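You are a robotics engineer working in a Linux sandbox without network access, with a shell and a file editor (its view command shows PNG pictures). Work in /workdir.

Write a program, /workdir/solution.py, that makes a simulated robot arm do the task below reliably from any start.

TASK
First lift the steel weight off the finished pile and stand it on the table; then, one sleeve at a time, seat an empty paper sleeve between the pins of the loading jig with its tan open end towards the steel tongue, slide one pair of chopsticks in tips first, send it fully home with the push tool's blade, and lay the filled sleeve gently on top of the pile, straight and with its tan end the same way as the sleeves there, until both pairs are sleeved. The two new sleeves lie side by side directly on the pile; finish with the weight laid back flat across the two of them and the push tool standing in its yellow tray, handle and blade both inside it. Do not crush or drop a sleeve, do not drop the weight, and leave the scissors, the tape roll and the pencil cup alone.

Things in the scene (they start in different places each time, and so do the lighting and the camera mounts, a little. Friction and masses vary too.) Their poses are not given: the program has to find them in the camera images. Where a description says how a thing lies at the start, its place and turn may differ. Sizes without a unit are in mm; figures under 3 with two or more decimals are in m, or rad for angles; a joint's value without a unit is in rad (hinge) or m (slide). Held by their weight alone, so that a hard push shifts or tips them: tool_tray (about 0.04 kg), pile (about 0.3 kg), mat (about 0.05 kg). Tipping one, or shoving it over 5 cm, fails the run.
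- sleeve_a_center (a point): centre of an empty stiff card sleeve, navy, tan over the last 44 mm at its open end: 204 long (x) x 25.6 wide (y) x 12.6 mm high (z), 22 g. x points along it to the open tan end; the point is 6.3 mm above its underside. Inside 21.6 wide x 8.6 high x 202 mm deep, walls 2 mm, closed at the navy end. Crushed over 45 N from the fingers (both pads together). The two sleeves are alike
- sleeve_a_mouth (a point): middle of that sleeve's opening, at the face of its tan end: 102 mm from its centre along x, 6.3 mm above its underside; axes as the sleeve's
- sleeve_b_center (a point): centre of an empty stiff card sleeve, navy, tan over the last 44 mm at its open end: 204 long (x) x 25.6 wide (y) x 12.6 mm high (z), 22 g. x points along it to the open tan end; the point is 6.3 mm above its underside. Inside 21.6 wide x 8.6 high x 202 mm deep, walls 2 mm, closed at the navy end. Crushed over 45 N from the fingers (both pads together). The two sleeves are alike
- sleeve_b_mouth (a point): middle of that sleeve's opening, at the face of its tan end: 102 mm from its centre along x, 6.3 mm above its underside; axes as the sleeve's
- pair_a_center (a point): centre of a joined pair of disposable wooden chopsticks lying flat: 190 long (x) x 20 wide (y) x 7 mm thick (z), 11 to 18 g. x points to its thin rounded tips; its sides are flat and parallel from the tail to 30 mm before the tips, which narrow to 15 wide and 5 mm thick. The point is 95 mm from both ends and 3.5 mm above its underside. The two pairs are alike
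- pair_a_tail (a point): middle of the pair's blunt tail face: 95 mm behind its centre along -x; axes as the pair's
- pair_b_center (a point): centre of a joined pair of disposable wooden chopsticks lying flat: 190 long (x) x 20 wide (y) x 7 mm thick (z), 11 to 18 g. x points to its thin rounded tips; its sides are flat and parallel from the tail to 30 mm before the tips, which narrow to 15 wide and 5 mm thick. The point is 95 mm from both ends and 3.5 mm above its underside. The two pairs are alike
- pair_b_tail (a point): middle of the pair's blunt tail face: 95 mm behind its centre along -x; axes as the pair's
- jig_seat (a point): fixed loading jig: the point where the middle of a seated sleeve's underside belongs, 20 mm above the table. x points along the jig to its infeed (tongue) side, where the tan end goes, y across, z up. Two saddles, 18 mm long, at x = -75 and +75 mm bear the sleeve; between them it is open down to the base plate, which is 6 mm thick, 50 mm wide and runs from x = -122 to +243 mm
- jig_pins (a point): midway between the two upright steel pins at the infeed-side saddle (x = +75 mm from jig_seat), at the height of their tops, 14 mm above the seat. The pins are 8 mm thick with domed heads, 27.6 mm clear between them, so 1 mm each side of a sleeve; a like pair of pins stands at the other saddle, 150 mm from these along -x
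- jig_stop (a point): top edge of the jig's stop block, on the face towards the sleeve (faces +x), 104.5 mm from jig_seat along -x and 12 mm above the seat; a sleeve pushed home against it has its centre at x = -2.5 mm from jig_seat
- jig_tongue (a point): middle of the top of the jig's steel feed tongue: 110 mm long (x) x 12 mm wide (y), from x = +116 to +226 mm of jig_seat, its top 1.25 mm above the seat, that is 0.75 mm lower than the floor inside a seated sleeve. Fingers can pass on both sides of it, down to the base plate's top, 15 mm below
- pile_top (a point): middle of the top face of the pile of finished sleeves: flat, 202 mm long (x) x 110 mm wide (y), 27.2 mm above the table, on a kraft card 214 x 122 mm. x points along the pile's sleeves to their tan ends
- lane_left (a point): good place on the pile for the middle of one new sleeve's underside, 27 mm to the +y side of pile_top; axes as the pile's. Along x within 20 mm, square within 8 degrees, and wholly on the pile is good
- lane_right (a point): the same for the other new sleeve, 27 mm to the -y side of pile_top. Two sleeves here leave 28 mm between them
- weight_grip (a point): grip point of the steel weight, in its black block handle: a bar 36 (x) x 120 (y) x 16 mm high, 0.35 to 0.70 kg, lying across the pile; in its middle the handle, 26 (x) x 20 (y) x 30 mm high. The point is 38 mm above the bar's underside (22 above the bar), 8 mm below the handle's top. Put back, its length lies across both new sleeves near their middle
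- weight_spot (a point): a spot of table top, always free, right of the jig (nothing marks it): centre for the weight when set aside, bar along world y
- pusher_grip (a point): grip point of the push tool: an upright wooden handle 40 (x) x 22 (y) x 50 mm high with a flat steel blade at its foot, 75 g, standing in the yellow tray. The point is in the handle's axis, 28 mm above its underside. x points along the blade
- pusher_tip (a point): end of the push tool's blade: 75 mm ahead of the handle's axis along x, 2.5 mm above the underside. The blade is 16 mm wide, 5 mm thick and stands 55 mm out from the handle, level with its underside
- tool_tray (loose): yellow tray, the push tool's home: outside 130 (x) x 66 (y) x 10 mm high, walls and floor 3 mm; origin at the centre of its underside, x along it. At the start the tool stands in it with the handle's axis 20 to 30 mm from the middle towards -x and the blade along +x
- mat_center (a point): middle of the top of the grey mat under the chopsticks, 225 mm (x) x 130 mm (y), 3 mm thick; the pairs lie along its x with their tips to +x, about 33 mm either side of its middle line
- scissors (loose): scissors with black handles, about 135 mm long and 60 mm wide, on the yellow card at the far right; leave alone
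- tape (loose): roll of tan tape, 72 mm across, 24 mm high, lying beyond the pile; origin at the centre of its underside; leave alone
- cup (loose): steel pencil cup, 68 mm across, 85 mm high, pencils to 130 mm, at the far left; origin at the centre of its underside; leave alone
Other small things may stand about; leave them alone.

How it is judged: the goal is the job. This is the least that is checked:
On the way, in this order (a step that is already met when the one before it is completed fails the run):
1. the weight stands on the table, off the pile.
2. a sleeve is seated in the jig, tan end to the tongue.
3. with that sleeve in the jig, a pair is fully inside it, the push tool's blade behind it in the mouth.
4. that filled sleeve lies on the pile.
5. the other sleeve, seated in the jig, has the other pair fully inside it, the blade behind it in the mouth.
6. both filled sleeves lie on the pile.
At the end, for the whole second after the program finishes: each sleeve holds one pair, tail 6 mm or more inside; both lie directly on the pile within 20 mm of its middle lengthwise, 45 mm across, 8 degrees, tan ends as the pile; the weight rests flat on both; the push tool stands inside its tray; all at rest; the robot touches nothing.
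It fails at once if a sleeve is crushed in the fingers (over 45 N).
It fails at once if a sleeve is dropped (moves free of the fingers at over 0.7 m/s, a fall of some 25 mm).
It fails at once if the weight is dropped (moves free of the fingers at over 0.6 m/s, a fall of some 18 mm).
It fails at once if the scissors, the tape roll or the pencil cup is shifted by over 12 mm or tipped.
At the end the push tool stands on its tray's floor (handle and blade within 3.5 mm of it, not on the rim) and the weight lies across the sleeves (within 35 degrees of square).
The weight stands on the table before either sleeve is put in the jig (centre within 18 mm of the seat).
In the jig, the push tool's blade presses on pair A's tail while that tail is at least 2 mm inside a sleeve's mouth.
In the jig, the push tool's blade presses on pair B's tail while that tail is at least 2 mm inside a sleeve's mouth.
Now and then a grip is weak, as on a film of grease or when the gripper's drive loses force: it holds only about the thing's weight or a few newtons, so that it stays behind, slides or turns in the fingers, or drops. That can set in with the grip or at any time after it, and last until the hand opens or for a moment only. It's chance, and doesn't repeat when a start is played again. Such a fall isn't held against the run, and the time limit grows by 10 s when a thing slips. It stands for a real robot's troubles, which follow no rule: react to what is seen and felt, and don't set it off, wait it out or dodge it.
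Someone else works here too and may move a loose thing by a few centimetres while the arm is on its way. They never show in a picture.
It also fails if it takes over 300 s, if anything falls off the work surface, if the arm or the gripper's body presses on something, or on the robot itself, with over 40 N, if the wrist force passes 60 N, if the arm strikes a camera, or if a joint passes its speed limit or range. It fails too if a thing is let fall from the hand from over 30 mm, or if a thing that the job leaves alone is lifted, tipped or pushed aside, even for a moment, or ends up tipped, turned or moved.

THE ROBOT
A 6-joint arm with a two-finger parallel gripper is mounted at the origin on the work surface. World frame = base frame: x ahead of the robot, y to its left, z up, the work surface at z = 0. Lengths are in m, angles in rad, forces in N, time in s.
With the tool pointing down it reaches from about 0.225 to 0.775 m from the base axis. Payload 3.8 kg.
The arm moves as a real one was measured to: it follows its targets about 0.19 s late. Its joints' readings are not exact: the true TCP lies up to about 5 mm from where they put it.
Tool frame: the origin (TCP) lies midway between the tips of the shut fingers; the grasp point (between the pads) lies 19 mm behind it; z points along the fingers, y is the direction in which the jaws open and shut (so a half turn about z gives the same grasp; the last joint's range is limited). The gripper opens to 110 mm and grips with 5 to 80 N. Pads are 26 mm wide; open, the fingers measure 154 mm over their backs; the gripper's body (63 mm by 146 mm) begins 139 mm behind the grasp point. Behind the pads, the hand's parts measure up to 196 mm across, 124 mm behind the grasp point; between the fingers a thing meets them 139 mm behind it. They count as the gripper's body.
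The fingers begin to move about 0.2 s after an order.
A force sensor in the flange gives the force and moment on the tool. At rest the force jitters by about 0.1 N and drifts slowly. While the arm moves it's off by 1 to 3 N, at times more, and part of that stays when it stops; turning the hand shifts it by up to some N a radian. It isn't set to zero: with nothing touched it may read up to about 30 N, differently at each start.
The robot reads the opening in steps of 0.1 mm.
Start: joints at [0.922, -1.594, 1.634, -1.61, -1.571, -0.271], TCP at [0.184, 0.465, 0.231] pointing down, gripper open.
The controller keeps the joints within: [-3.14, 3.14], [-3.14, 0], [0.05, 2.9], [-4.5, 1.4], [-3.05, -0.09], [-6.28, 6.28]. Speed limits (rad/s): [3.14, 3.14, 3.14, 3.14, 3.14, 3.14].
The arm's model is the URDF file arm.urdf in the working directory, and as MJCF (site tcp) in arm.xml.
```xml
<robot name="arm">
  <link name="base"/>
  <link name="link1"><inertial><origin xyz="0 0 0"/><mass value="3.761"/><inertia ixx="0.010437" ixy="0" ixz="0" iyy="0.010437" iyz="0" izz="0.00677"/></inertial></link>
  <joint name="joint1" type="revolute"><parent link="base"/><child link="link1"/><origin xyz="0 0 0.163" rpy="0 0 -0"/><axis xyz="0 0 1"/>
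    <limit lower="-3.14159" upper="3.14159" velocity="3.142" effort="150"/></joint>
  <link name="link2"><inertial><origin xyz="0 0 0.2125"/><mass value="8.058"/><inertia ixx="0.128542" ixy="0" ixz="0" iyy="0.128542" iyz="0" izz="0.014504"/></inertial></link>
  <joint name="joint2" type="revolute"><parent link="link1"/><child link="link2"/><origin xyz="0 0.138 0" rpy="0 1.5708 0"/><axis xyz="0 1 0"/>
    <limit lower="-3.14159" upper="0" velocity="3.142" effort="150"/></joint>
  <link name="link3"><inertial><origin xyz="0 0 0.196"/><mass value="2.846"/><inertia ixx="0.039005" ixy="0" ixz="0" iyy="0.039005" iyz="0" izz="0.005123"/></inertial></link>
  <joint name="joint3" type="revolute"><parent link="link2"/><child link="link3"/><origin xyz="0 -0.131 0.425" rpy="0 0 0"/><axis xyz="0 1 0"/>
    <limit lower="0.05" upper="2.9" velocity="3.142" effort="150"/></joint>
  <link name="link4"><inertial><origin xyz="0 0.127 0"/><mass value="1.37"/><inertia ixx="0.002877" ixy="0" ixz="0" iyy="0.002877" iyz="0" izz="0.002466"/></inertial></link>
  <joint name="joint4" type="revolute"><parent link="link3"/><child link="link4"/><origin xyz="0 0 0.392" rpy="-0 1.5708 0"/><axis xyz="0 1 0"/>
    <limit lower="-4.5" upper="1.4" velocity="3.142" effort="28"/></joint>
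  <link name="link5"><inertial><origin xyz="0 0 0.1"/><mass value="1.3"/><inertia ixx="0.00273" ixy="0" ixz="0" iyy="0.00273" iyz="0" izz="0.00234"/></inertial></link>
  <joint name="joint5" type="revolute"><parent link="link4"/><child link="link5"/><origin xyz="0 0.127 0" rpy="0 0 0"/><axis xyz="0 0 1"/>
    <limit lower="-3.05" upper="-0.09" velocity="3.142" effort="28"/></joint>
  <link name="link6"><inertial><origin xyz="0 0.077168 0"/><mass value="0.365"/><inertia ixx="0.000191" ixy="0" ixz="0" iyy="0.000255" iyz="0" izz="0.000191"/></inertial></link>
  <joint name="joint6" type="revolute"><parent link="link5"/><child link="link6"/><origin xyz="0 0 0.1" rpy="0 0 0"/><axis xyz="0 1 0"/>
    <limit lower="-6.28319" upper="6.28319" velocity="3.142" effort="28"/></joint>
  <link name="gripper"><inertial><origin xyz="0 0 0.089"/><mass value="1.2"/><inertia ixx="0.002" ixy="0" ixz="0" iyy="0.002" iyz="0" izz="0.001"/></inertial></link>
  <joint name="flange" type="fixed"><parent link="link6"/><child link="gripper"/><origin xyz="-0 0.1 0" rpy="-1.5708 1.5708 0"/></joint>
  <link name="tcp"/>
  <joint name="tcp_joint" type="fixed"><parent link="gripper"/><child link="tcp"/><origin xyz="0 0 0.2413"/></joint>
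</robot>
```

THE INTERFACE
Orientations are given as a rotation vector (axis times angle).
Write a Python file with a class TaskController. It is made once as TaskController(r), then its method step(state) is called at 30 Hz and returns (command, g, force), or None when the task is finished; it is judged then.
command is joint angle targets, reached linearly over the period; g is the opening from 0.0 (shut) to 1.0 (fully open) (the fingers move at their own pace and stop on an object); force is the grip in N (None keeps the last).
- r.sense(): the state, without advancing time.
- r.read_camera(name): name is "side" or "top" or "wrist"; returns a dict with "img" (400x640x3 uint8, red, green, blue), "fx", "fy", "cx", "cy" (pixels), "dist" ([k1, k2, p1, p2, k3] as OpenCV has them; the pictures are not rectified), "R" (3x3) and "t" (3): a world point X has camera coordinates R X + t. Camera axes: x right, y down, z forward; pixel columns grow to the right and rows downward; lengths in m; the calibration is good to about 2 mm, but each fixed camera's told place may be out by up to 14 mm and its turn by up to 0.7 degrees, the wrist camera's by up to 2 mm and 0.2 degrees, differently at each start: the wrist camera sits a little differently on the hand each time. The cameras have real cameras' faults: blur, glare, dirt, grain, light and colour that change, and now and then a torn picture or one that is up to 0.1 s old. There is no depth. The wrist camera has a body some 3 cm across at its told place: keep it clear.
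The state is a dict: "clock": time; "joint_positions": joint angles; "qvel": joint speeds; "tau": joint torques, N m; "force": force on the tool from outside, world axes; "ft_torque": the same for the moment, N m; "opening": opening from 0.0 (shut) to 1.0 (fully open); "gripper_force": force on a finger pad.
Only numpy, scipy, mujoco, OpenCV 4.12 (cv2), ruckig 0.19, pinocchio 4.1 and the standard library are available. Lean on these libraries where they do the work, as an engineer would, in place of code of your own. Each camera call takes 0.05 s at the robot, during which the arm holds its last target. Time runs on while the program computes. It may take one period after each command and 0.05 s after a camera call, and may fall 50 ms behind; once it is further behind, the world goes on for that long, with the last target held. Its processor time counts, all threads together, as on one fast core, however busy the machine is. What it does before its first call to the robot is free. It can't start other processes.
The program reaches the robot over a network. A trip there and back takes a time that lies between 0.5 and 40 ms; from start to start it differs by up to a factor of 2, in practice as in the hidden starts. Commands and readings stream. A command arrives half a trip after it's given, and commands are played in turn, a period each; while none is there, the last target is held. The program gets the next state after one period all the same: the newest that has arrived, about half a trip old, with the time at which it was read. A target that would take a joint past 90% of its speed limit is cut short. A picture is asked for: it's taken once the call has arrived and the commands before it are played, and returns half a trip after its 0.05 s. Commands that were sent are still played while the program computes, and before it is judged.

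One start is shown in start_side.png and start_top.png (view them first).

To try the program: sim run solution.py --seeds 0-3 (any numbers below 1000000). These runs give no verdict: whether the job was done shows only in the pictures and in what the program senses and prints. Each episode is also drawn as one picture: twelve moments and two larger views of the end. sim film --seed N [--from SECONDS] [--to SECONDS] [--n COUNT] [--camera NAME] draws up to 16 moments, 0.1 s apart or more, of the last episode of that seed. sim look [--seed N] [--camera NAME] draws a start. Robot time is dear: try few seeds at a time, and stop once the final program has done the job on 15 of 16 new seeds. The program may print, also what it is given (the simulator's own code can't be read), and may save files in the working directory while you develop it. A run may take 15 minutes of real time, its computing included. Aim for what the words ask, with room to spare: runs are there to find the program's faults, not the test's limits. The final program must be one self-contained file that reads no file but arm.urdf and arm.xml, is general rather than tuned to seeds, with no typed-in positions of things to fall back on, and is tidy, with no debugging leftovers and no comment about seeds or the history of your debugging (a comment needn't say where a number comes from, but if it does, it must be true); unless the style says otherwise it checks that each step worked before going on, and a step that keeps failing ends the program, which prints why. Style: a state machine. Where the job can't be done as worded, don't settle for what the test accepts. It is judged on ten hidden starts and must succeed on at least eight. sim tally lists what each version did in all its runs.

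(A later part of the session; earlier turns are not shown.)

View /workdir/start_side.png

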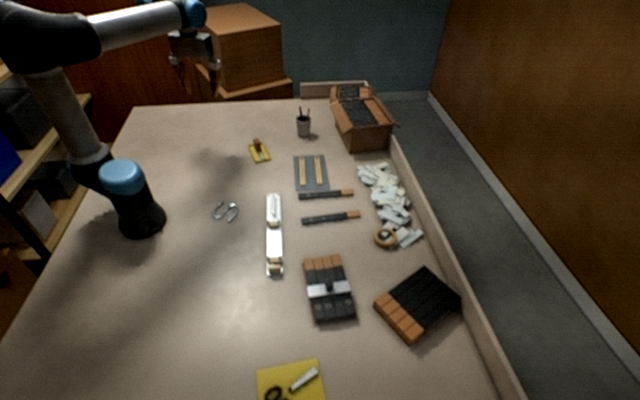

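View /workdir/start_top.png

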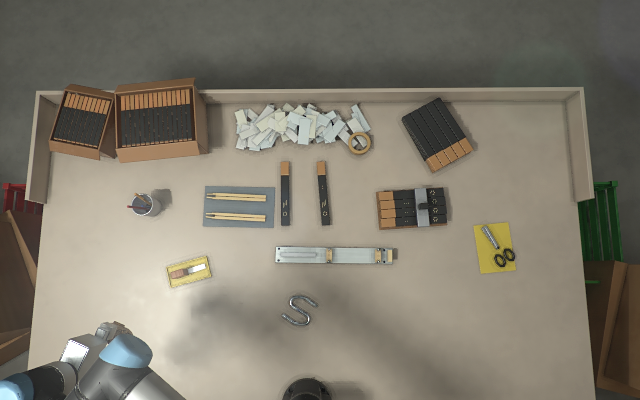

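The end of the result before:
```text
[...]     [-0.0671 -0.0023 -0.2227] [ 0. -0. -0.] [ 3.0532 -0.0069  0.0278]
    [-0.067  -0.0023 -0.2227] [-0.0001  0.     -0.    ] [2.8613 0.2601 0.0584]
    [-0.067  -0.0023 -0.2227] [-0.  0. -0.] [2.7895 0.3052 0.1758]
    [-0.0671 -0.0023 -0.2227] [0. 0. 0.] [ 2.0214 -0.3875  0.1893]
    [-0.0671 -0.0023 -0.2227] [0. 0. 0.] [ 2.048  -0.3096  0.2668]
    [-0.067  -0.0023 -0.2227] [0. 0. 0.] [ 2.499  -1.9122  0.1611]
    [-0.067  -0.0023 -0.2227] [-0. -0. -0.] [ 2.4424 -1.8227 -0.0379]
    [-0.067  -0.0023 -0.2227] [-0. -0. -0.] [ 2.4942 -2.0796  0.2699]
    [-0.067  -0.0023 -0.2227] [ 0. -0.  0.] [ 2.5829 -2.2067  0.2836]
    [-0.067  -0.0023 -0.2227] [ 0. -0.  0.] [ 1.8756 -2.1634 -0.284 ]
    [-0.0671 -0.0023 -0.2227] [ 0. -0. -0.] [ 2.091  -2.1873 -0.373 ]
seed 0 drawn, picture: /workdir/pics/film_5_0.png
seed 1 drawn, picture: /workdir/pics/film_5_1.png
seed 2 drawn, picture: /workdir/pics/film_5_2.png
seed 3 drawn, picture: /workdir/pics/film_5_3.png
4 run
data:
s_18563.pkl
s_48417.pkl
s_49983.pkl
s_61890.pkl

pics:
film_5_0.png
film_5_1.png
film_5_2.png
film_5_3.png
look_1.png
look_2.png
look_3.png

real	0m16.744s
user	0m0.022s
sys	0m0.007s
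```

```bash
cd /workdir; cat > dev/mont.py <<'E'
import pickle,sys,cv2,numpy as np
P,_=pickle.load(open(sys.argv[1],'rb'))
W=[k['img'] for k in P if k['name']=='wrist'][1::2]
im=np.vstack([np.hstack(W[i:i+2]) for i in (0,2,4)])
cv2.imwrite(sys.argv[2],cv2.resize(im[:,:,::-1],None,fx=1.4,fy=1.4,interpolation=cv2.INTER_CUBIC))
E
python3 dev/mont.py data/s_48417.pkl /tmp/a.png; python3 dev/mont.py data/s_18563.pkl /tmp/b.png
```

View /tmp/a.png

View /tmp/b.png

View /workdir/pics/film_5_0.png

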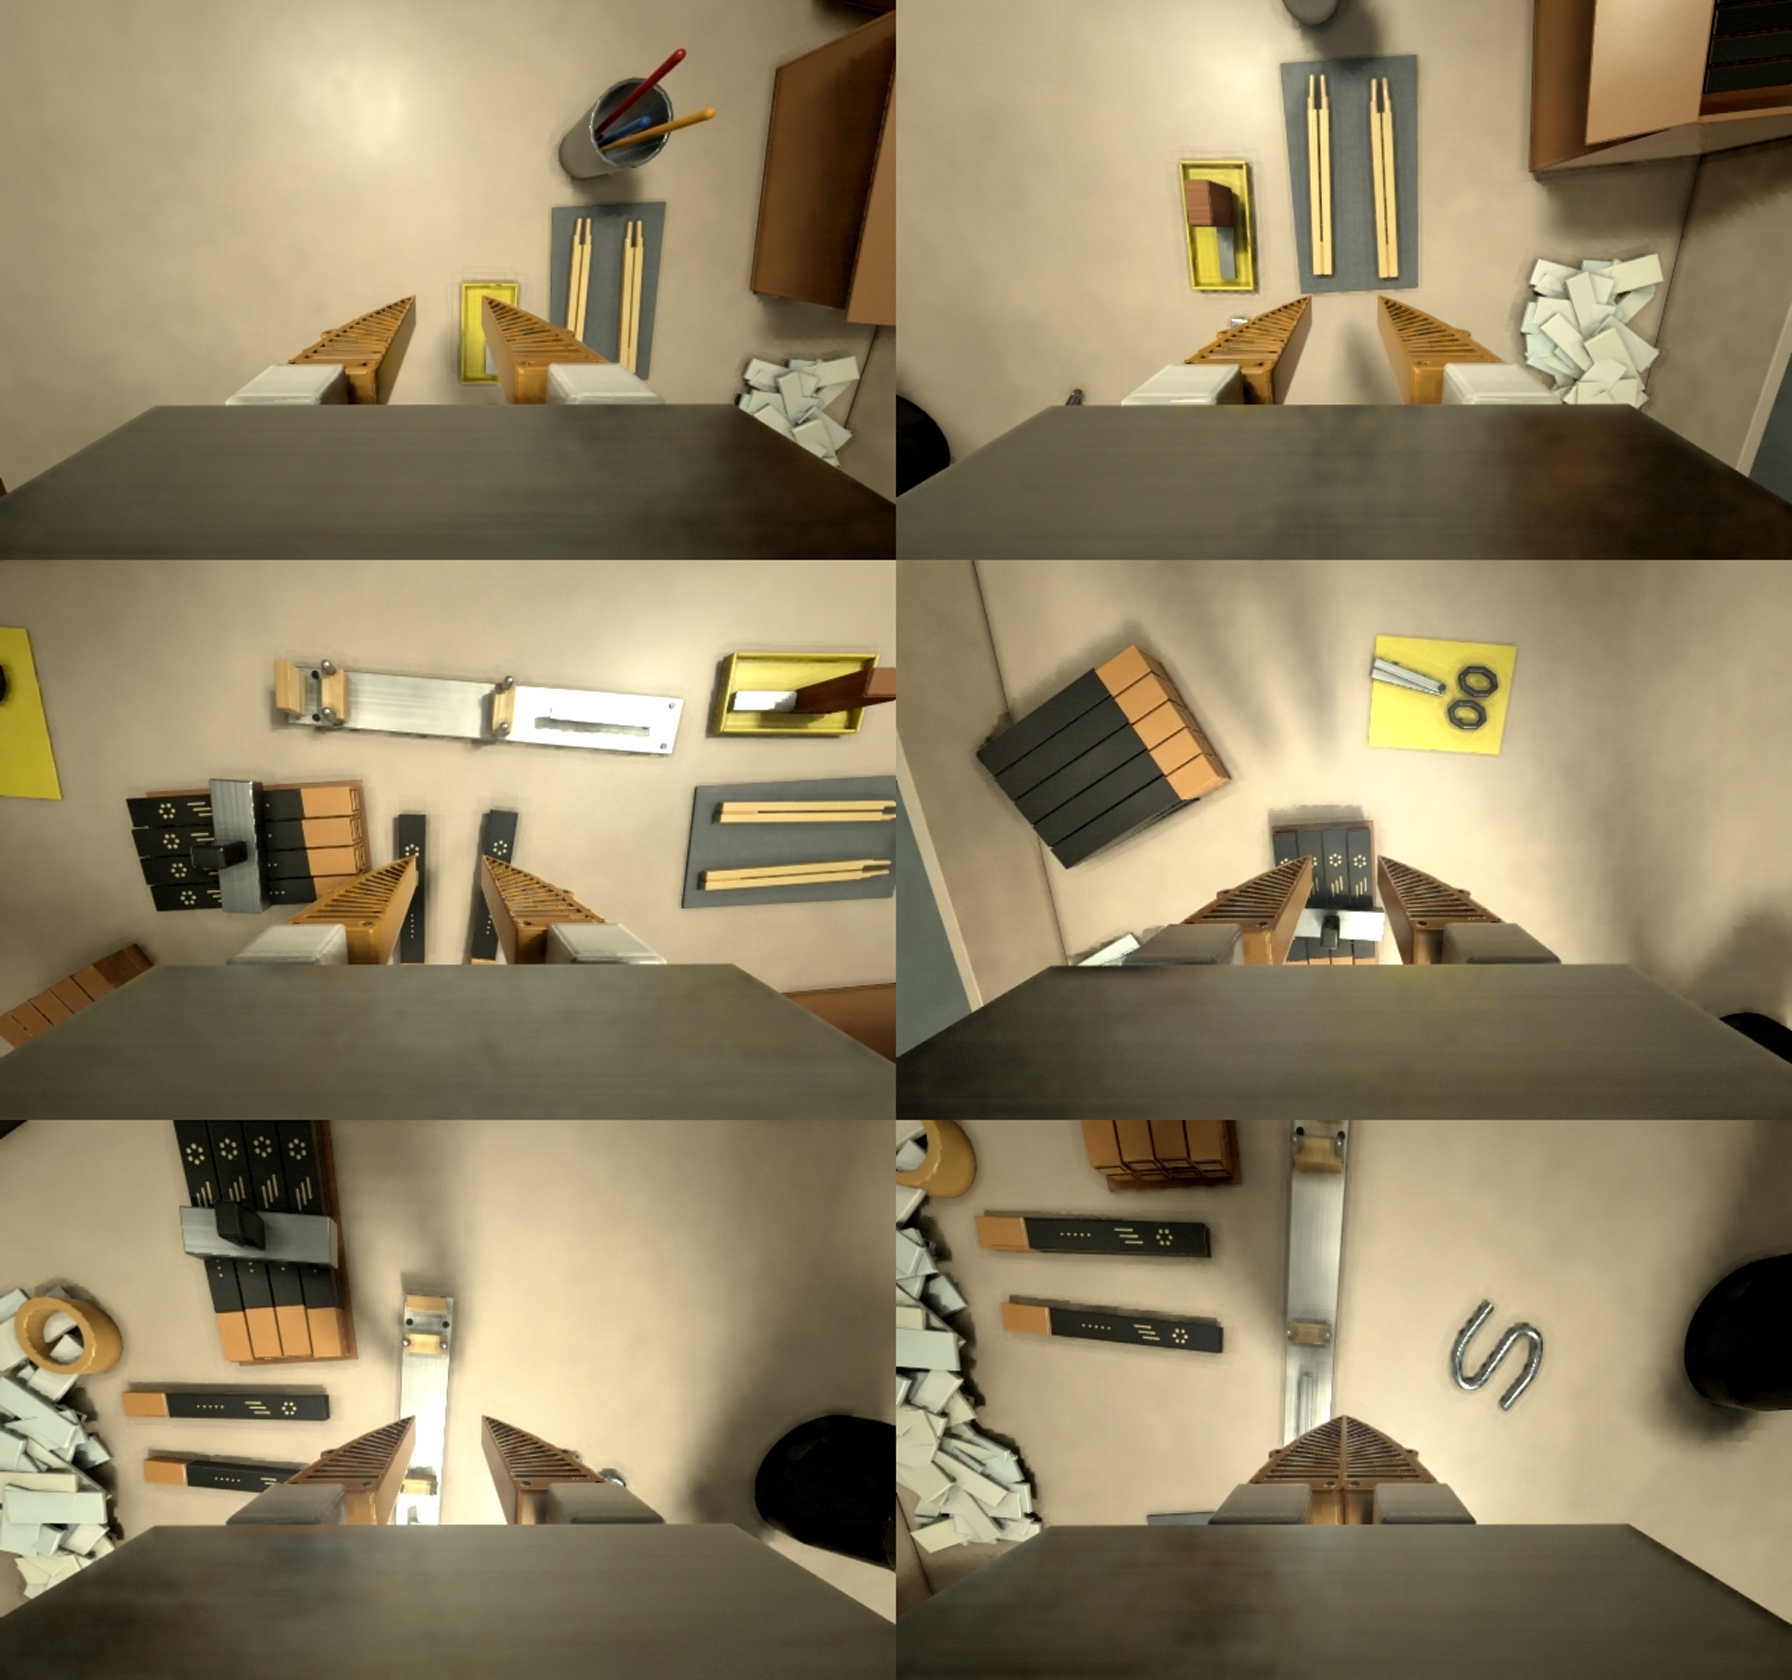

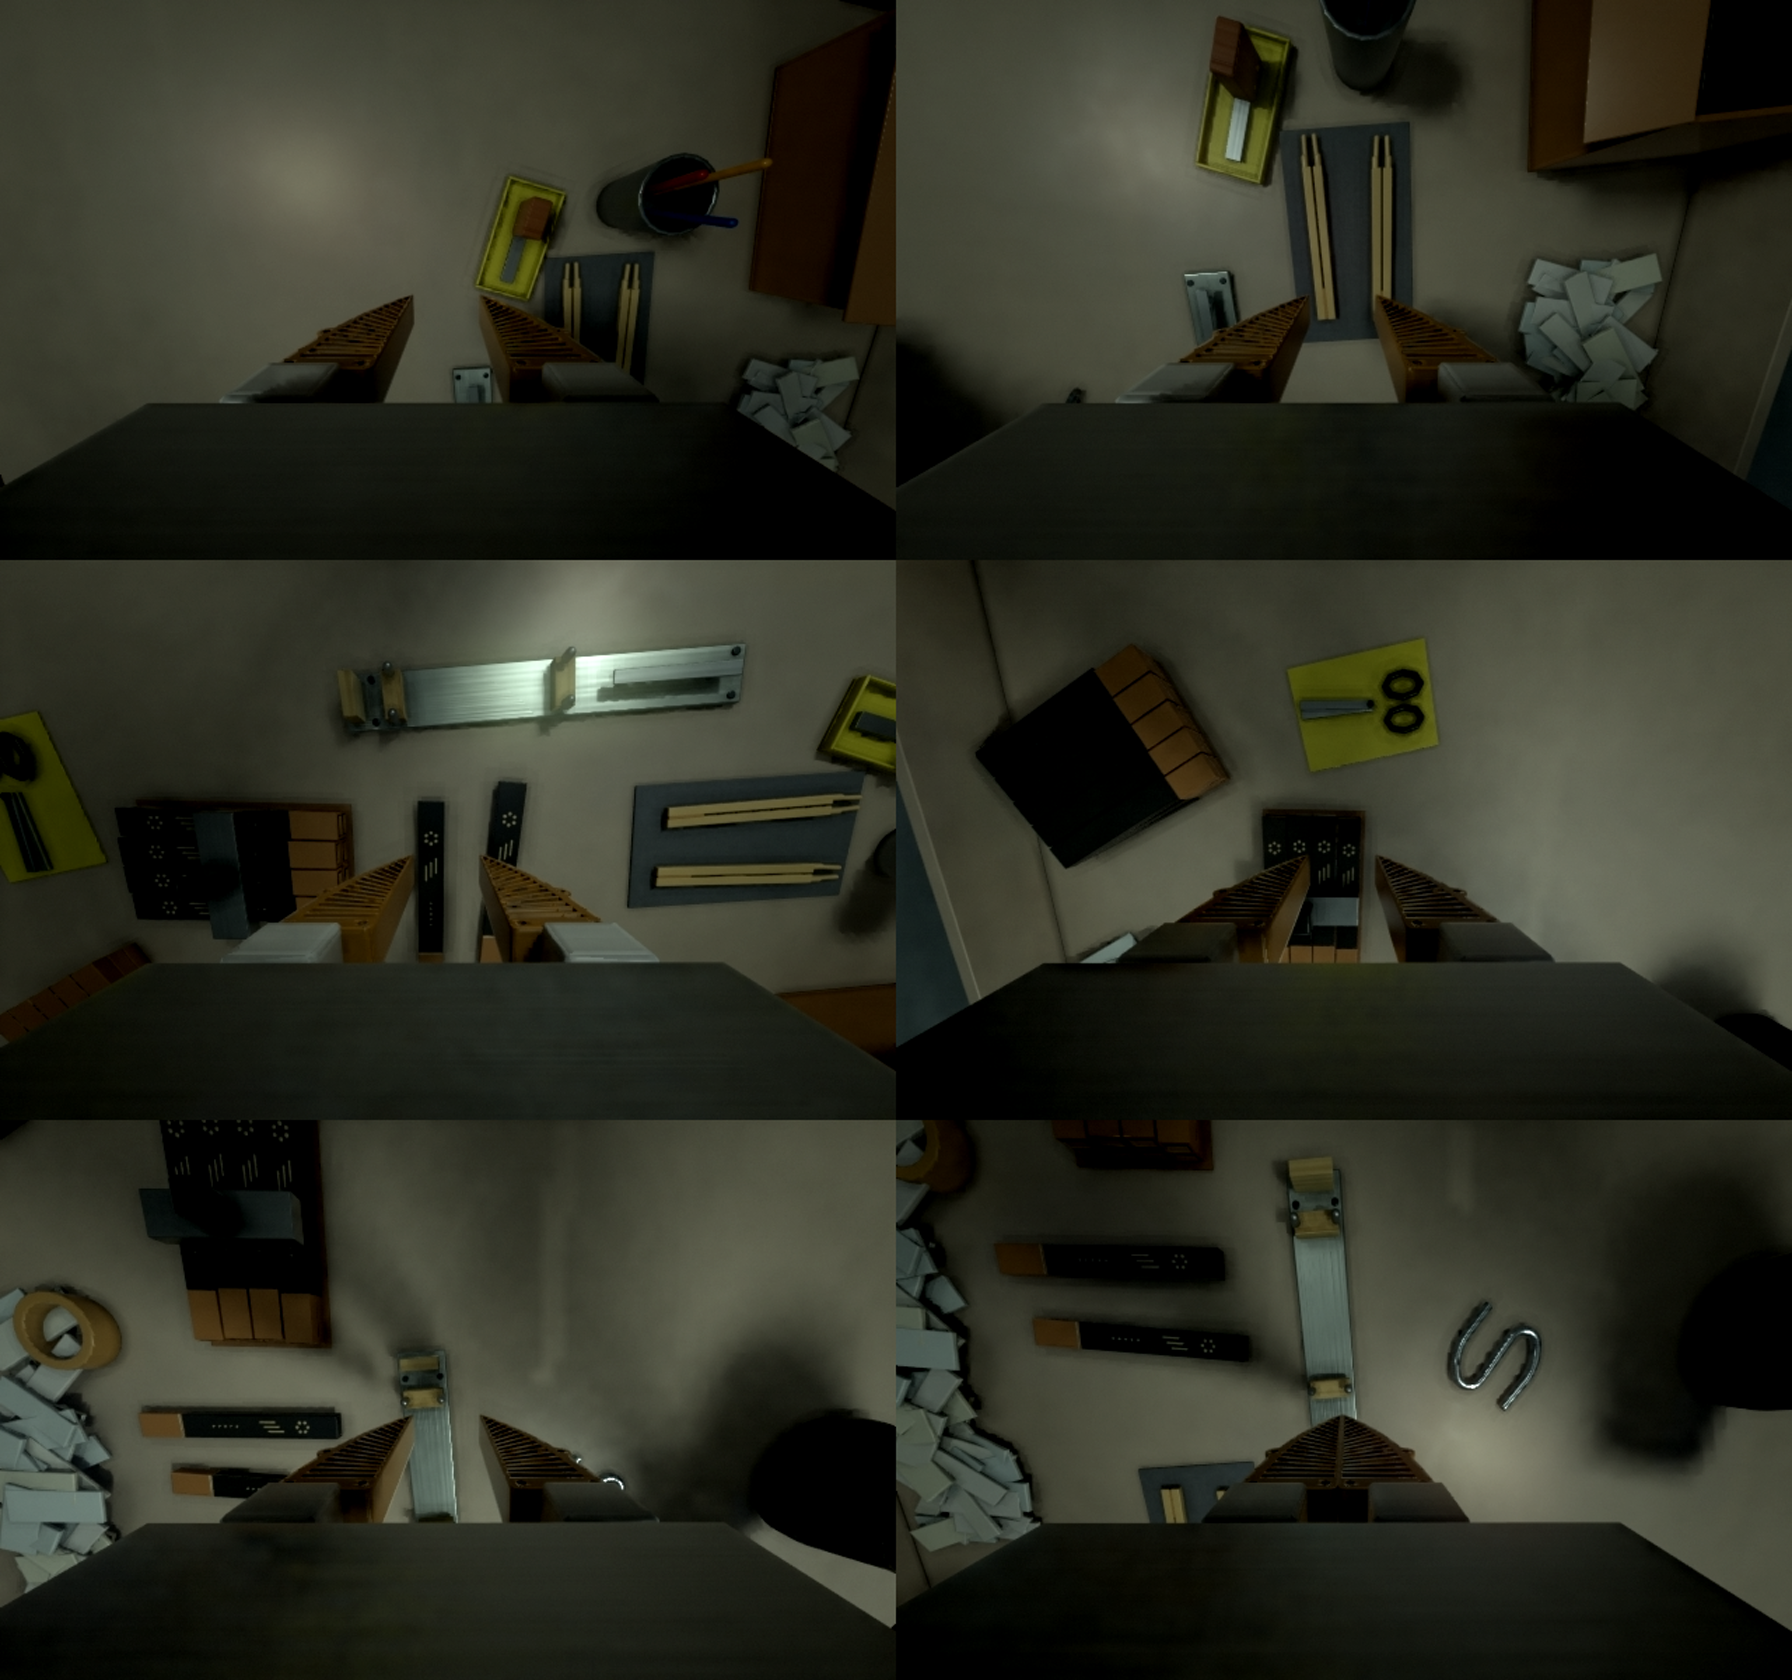

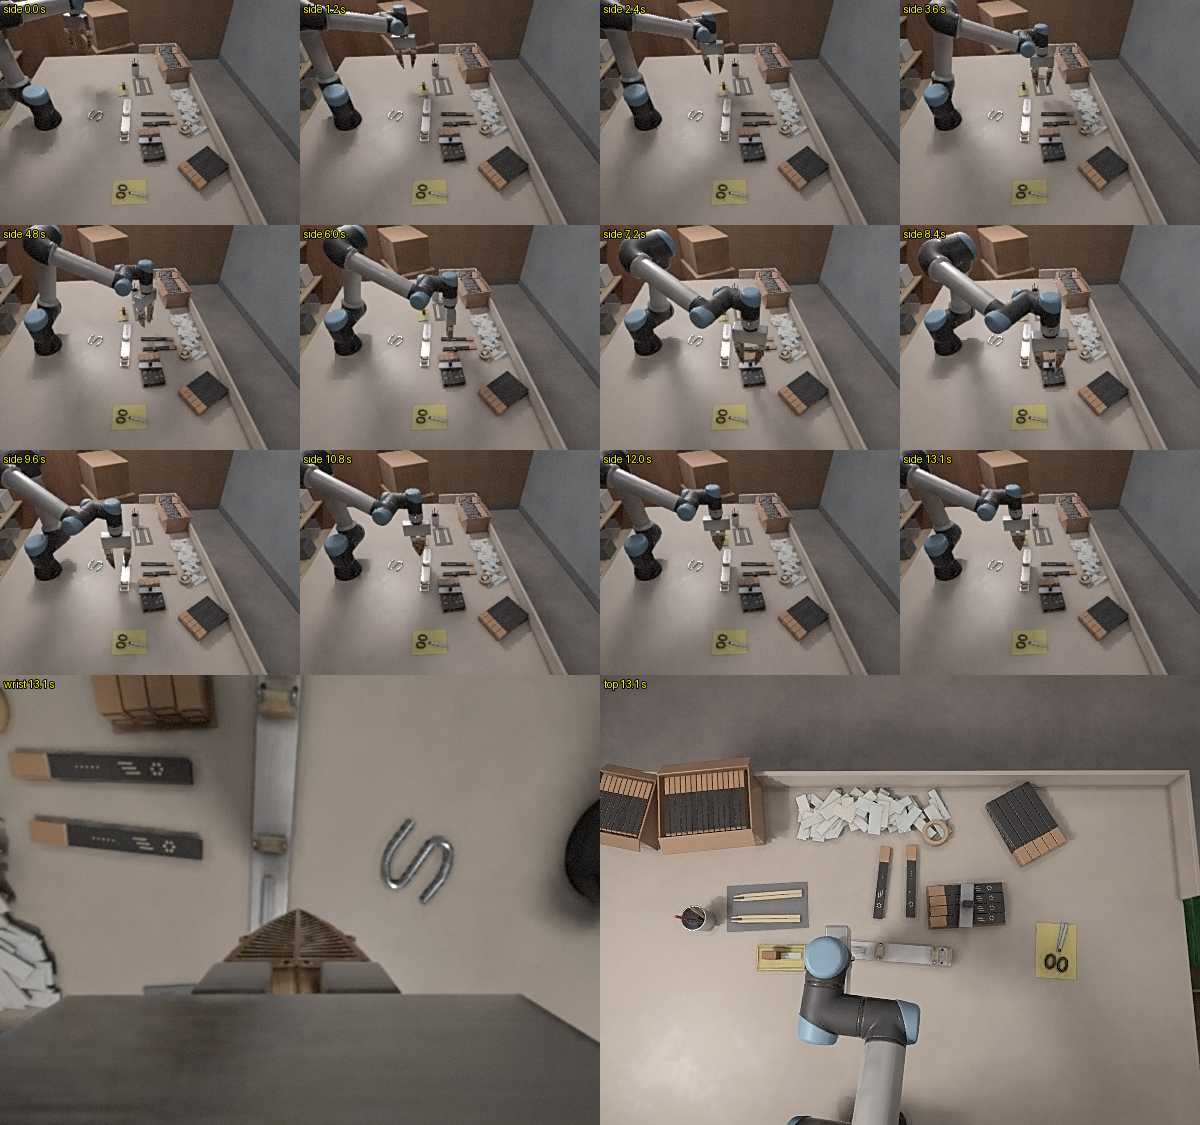

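```bash
cd /workdir; cat > dev/z.py <<'E'
import pickle,sys,cv2,numpy as np,glob
np.set_printoptions(precision=3,suppress=True,linewidth=200)
rows=[]
for f in sorted(glob.glob('data/s_*.pkl')):
    P,L=pickle.load(open(f,'rb'))
    W=[k['img'] for k in P if k['name']=='wrist'][1::2]
    def g(im):
        im=im.astype(np.float32);im=(im/np.percentile(im,97)).clip(0,1)**.7*255;return cv2.resize(im.astype(np.uint8),None,fx=3.2,fy=3.2,interpolation=cv2.INTER_CUBIC)
    rows.append(np.hstack([g(W[2][30:170,160:540]),g(W[1][30:170,190:400])]))
cv2.imwrite('/tmp/a.png',np.vstack(rows)[:,:,::-1])
for st,q in L[150:260:2]: print(round(st['clock'],3),st['force'],st['ft_torque'],st['qvel'],st['opening'])
E
python3 dev/z.py
```

View /tmp/a.png

```text
5.525 [ -2.305  -0.519 -11.021] [ 0.132 -0.042 -0.02 ] [-0.013  0.001 -0.004 -0.002 -0.004 -0.066] 0.4997647058823529
5.592 [ -1.919  -0.122 -10.937] [ 0.135 -0.039 -0.012] [-0.006  0.002  0.     0.002 -0.002 -0.038] 0.4997647058823529
5.658 [ -1.538  -0.487 -10.903] [ 0.147 -0.031 -0.028] [-0.005  0.001 -0.002 -0.     0.001 -0.019] 0.4997647058823529
5.725 [ -1.351  -0.599 -10.57 ] [ 0.15  -0.037 -0.022] [-0.     0.001 -0.001  0.002 -0.    -0.008] 0.4997647058823529
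5.792 [ -1.502  -0.494 -10.815] [ 0.148 -0.035 -0.014] [ 0.    -0.    -0.003 -0.001 -0.003 -0.004] 0.4997647058823529
5.858 [ -1.627  -0.8   -10.511] [ 0.151 -0.034 -0.016] [-0.002  0.002 -0.001  0.001  0.004 -0.004] 0.4997647058823529
5.925 [ -1.892  -0.695 -10.393] [ 0.153 -0.037 -0.022] [-0.003  0.    -0.002 -0.002 -0.003 -0.001] 0.4997647058823529
6.108 [ -1.569  -0.536 -10.58 ] [ 0.14  -0.04  -0.027] [ 0.001  0.002  0.004  0.001 -0.001 -0.001] 0.4997647058823529
6.175 [ -1.562  -0.492 -10.405] [ 0.14  -0.031 -0.028] [-0.003  0.002  0.004  0.001 -0.003 -0.002] 0.4997647058823529
6.242 [ -1.525  -0.51  -10.646] [ 0.162 -0.04  -0.021] [-0.002  0.    -0.     0.002 -0.001 -0.023] 0.4997647058823529
6.308 [ -1.193  -0.179 -11.175] [ 0.226 -0.03  -0.025] [-0.024 -0.005 -0.004  0.01   0.    -0.114] 0.4997647058823529
6.375 [ -1.597   0.93  -11.424] [ 0.293 -0.057 -0.032] [-0.064 -0.011 -0.009  0.014 -0.001 -0.303] 0.4997647058823529
6.442 [ -0.93    1.021 -10.811] [ 0.339 -0.041 -0.045] [-0.13  -0.017 -0.019  0.036 -0.    -0.589] 0.4997647058823529
6.508 [ -1.16    0.245 -10.651] [ 0.368 -0.038 -0.03 ] [-0.214 -0.023 -0.036  0.059 -0.    -0.944] 0.4997647058823529
6.575 [ -0.385   0.481 -13.058] [ 0.376 -0.039 -0.041] [-0.301 -0.024 -0.065  0.087 -0.003 -1.347] 0.4997647058823529
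6.642 [ -3.435  -0.199 -13.128] [ 0.359 -0.02  -0.045] [-0.385 -0.019 -0.098  0.116 -0.    -1.733] 0.4997647058823529
6.708 [  0.808   1.545 -13.267] [ 0.346 -0.01  -0.031] [-0.461 -0.001 -0.145  0.143  0.    -2.09 ] 0.4997647058823529
6.775 [ -0.822   2.012 -12.023] [ 0.292  0.028 -0.044] [-0.518  0.025 -0.196  0.176  0.001 -2.378] 0.4997647058823529
6.842 [  0.549   0.159 -10.007] [ 0.221  0.038 -0.036] [-0.552  0.055 -0.253  0.198 -0.003 -2.572] 0.4997647058823529
6.908 [-3.781 -0.044 -8.271] [ 0.162  0.066 -0.037] [-0.57   0.089 -0.309  0.22  -0.003 -2.677] 0.4997647058823529
6.975 [ -3.763  -2.415 -12.008] [ 0.089  0.084 -0.031] [-0.559  0.123 -0.356  0.229  0.001 -2.673] 0.4997647058823529
7.042 [ -2.48    0.835 -10.94 ] [ 0.014  0.112 -0.019] [-0.525  0.144 -0.383  0.232 -0.002 -2.557] 0.4997647058823529
7.108 [-1.026 -1.221 -8.884] [-0.068  0.128 -0.032] [-0.469  0.16  -0.386  0.223 -0.002 -2.342] 0.4997647058823529
7.175 [ -1.513  -2.315 -10.9  ] [-0.127  0.133 -0.034] [-0.404  0.16  -0.363  0.2    0.001 -2.043] 0.4997647058823529
7.242 [-2.378 -3.601 -9.437] [-0.162  0.162 -0.033] [-0.33   0.149 -0.32   0.173 -0.002 -1.683] 0.4997647058823529
7.308 [ -3.171  -3.241 -10.139] [-0.189  0.158 -0.022] [-0.249  0.122 -0.259  0.141  0.002 -1.295] 0.4997647058823529
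7.375 [-3.878 -2.629 -9.804] [-0.192  0.159 -0.017] [-0.171  0.088 -0.186  0.099 -0.005 -0.91 ] 0.4997647058823529
7.442 [ -3.293  -3.75  -10.597] [-0.159  0.16  -0.019] [-0.105  0.058 -0.119  0.065  0.001 -0.575] 0.4997647058823529
7.508 [ -2.335  -2.701 -11.528] [-0.096  0.153 -0.03 ] [-0.06   0.034 -0.07   0.038 -0.003 -0.328] 0.4997647058823529
7.575 [ -2.576  -2.344 -10.42 ] [-0.048  0.141 -0.027] [-0.03   0.017 -0.036  0.021  0.003 -0.175] 0.4997647058823529
7.642 [ -2.966  -2.193 -10.898] [-0.017  0.143 -0.025] [-0.011  0.012 -0.018  0.011 -0.001 -0.095] 0.4997647058823529
7.708 [ -3.121  -2.2   -11.604] [-0.002  0.14  -0.034] [-0.005  0.003 -0.012  0.004  0.001 -0.052] 0.4997647058823529
7.775 [ -3.118  -1.588 -11.425] [ 0.013  0.144 -0.034] [-0.005  0.002 -0.003  0.006  0.003 -0.025] 0.4997647058823529
7.842 [ -3.49   -2.097 -11.505] [-0.004  0.141 -0.031] [-0.001  0.003 -0.003  0.    -0.001 -0.011] 0.4997647058823529
7.908 [ -3.18   -1.837 -11.258] [ 0.009  0.152 -0.031] [ 0.     0.001 -0.001  0.001 -0.001 -0.008] 0.4997647058823529
7.975 [ -3.097  -1.999 -11.032] [ 0.016  0.147 -0.033] [ 0.     0.001 -0.001  0.     0.001 -0.003] 0.4997647058823529
8.042 [ -2.934  -1.831 -11.114] [ 0.014  0.136 -0.037] [-0.    -0.002 -0.001 -0.002  0.001  0.002] 0.4997647058823529
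8.167 [ -2.956  -1.982 -11.135] [ 0.004  0.146 -0.036] [ 0.    -0.002  0.004 -0.001  0.    -0.001] 0.4997647058823529
8.3 [ -3.047  -1.801 -10.995] [ 0.005  0.142 -0.042] [-0.     0.001  0.002 -0.004 -0.002 -0.002] 0.4997647058823529
8.367 [ -3.076  -1.83  -11.021] [ 0.01   0.136 -0.031] [ 0.    -0.001  0.002 -0.001  0.001 -0.001] 0.4997647058823529
8.433 [ -2.394  -2.54  -11.133] [-0.044  0.1   -0.032] [ 0.002 -0.022  0.035 -0.014 -0.002  0.001] 0.4997647058823529
8.5 [ -2.142  -3.702 -11.164] [-0.13   0.059 -0.035] [ 0.019 -0.073  0.125 -0.053  0.003  0.02 ] 0.4997647058823529
8.567 [ -1.899  -3.871 -11.372] [-0.197  0.026 -0.041] [ 0.043 -0.172  0.282 -0.109  0.004  0.052] 0.4997647058823529
8.633 [ -1.234  -4.519 -11.472] [-0.235  0.001 -0.04 ] [ 0.084 -0.298  0.474 -0.177  0.001  0.086] 0.4997647058823529
8.7 [ -1.416  -3.961 -11.234] [-0.255 -0.003 -0.042] [ 0.13  -0.427  0.672 -0.244  0.001  0.131] 0.4997647058823529
8.767 [ -2.079  -3.72  -11.695] [-0.229  0.002 -0.039] [ 0.178 -0.552  0.851 -0.295  0.001  0.177] 0.4997647058823529
8.833 [ -3.635  -4.882 -10.325] [-0.183  0.024 -0.038] [ 0.232 -0.652  0.982 -0.329 -0.003  0.229] 0.4997647058823529
8.9 [-2.325 -2.185 -9.826] [-0.118  0.058 -0.047] [ 0.285 -0.72   1.052 -0.332  0.001  0.282] 0.4997647058823529
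8.967 [ -3.577  -3.054 -11.78 ] [-0.032  0.114 -0.039] [ 0.329 -0.749  1.062 -0.316  0.001  0.324] 0.4997647058823529
9.033 [ -3.775  -1.651 -11.425] [ 0.067  0.158 -0.034] [ 0.359 -0.732  1.014 -0.275  0.002  0.353] 0.4997647058823529
9.1 [ -4.04   -2.533 -10.938] [ 0.147  0.199 -0.039] [ 0.37  -0.683  0.908 -0.225  0.002  0.362] 0.4997647058823529
9.167 [ -2.863  -3.328 -12.523] [ 0.229  0.241 -0.043] [ 0.351 -0.597  0.776 -0.183  0.003  0.35 ] 0.4997647058823529
9.233 [ -2.529   0.826 -12.374] [ 0.264  0.284 -0.039] [ 0.31  -0.485  0.618 -0.129  0.002  0.303] 0.4997647058823529
9.3 [ -3.008  -1.078 -11.221] [ 0.28   0.297 -0.037] [ 0.249 -0.363  0.452 -0.09   0.001  0.244] 0.4997647058823529
9.367 [ -3.764  -0.279 -11.012] [ 0.264  0.294 -0.037] [ 0.174 -0.246  0.301 -0.058 -0.     0.169] 0.4997647058823529
```

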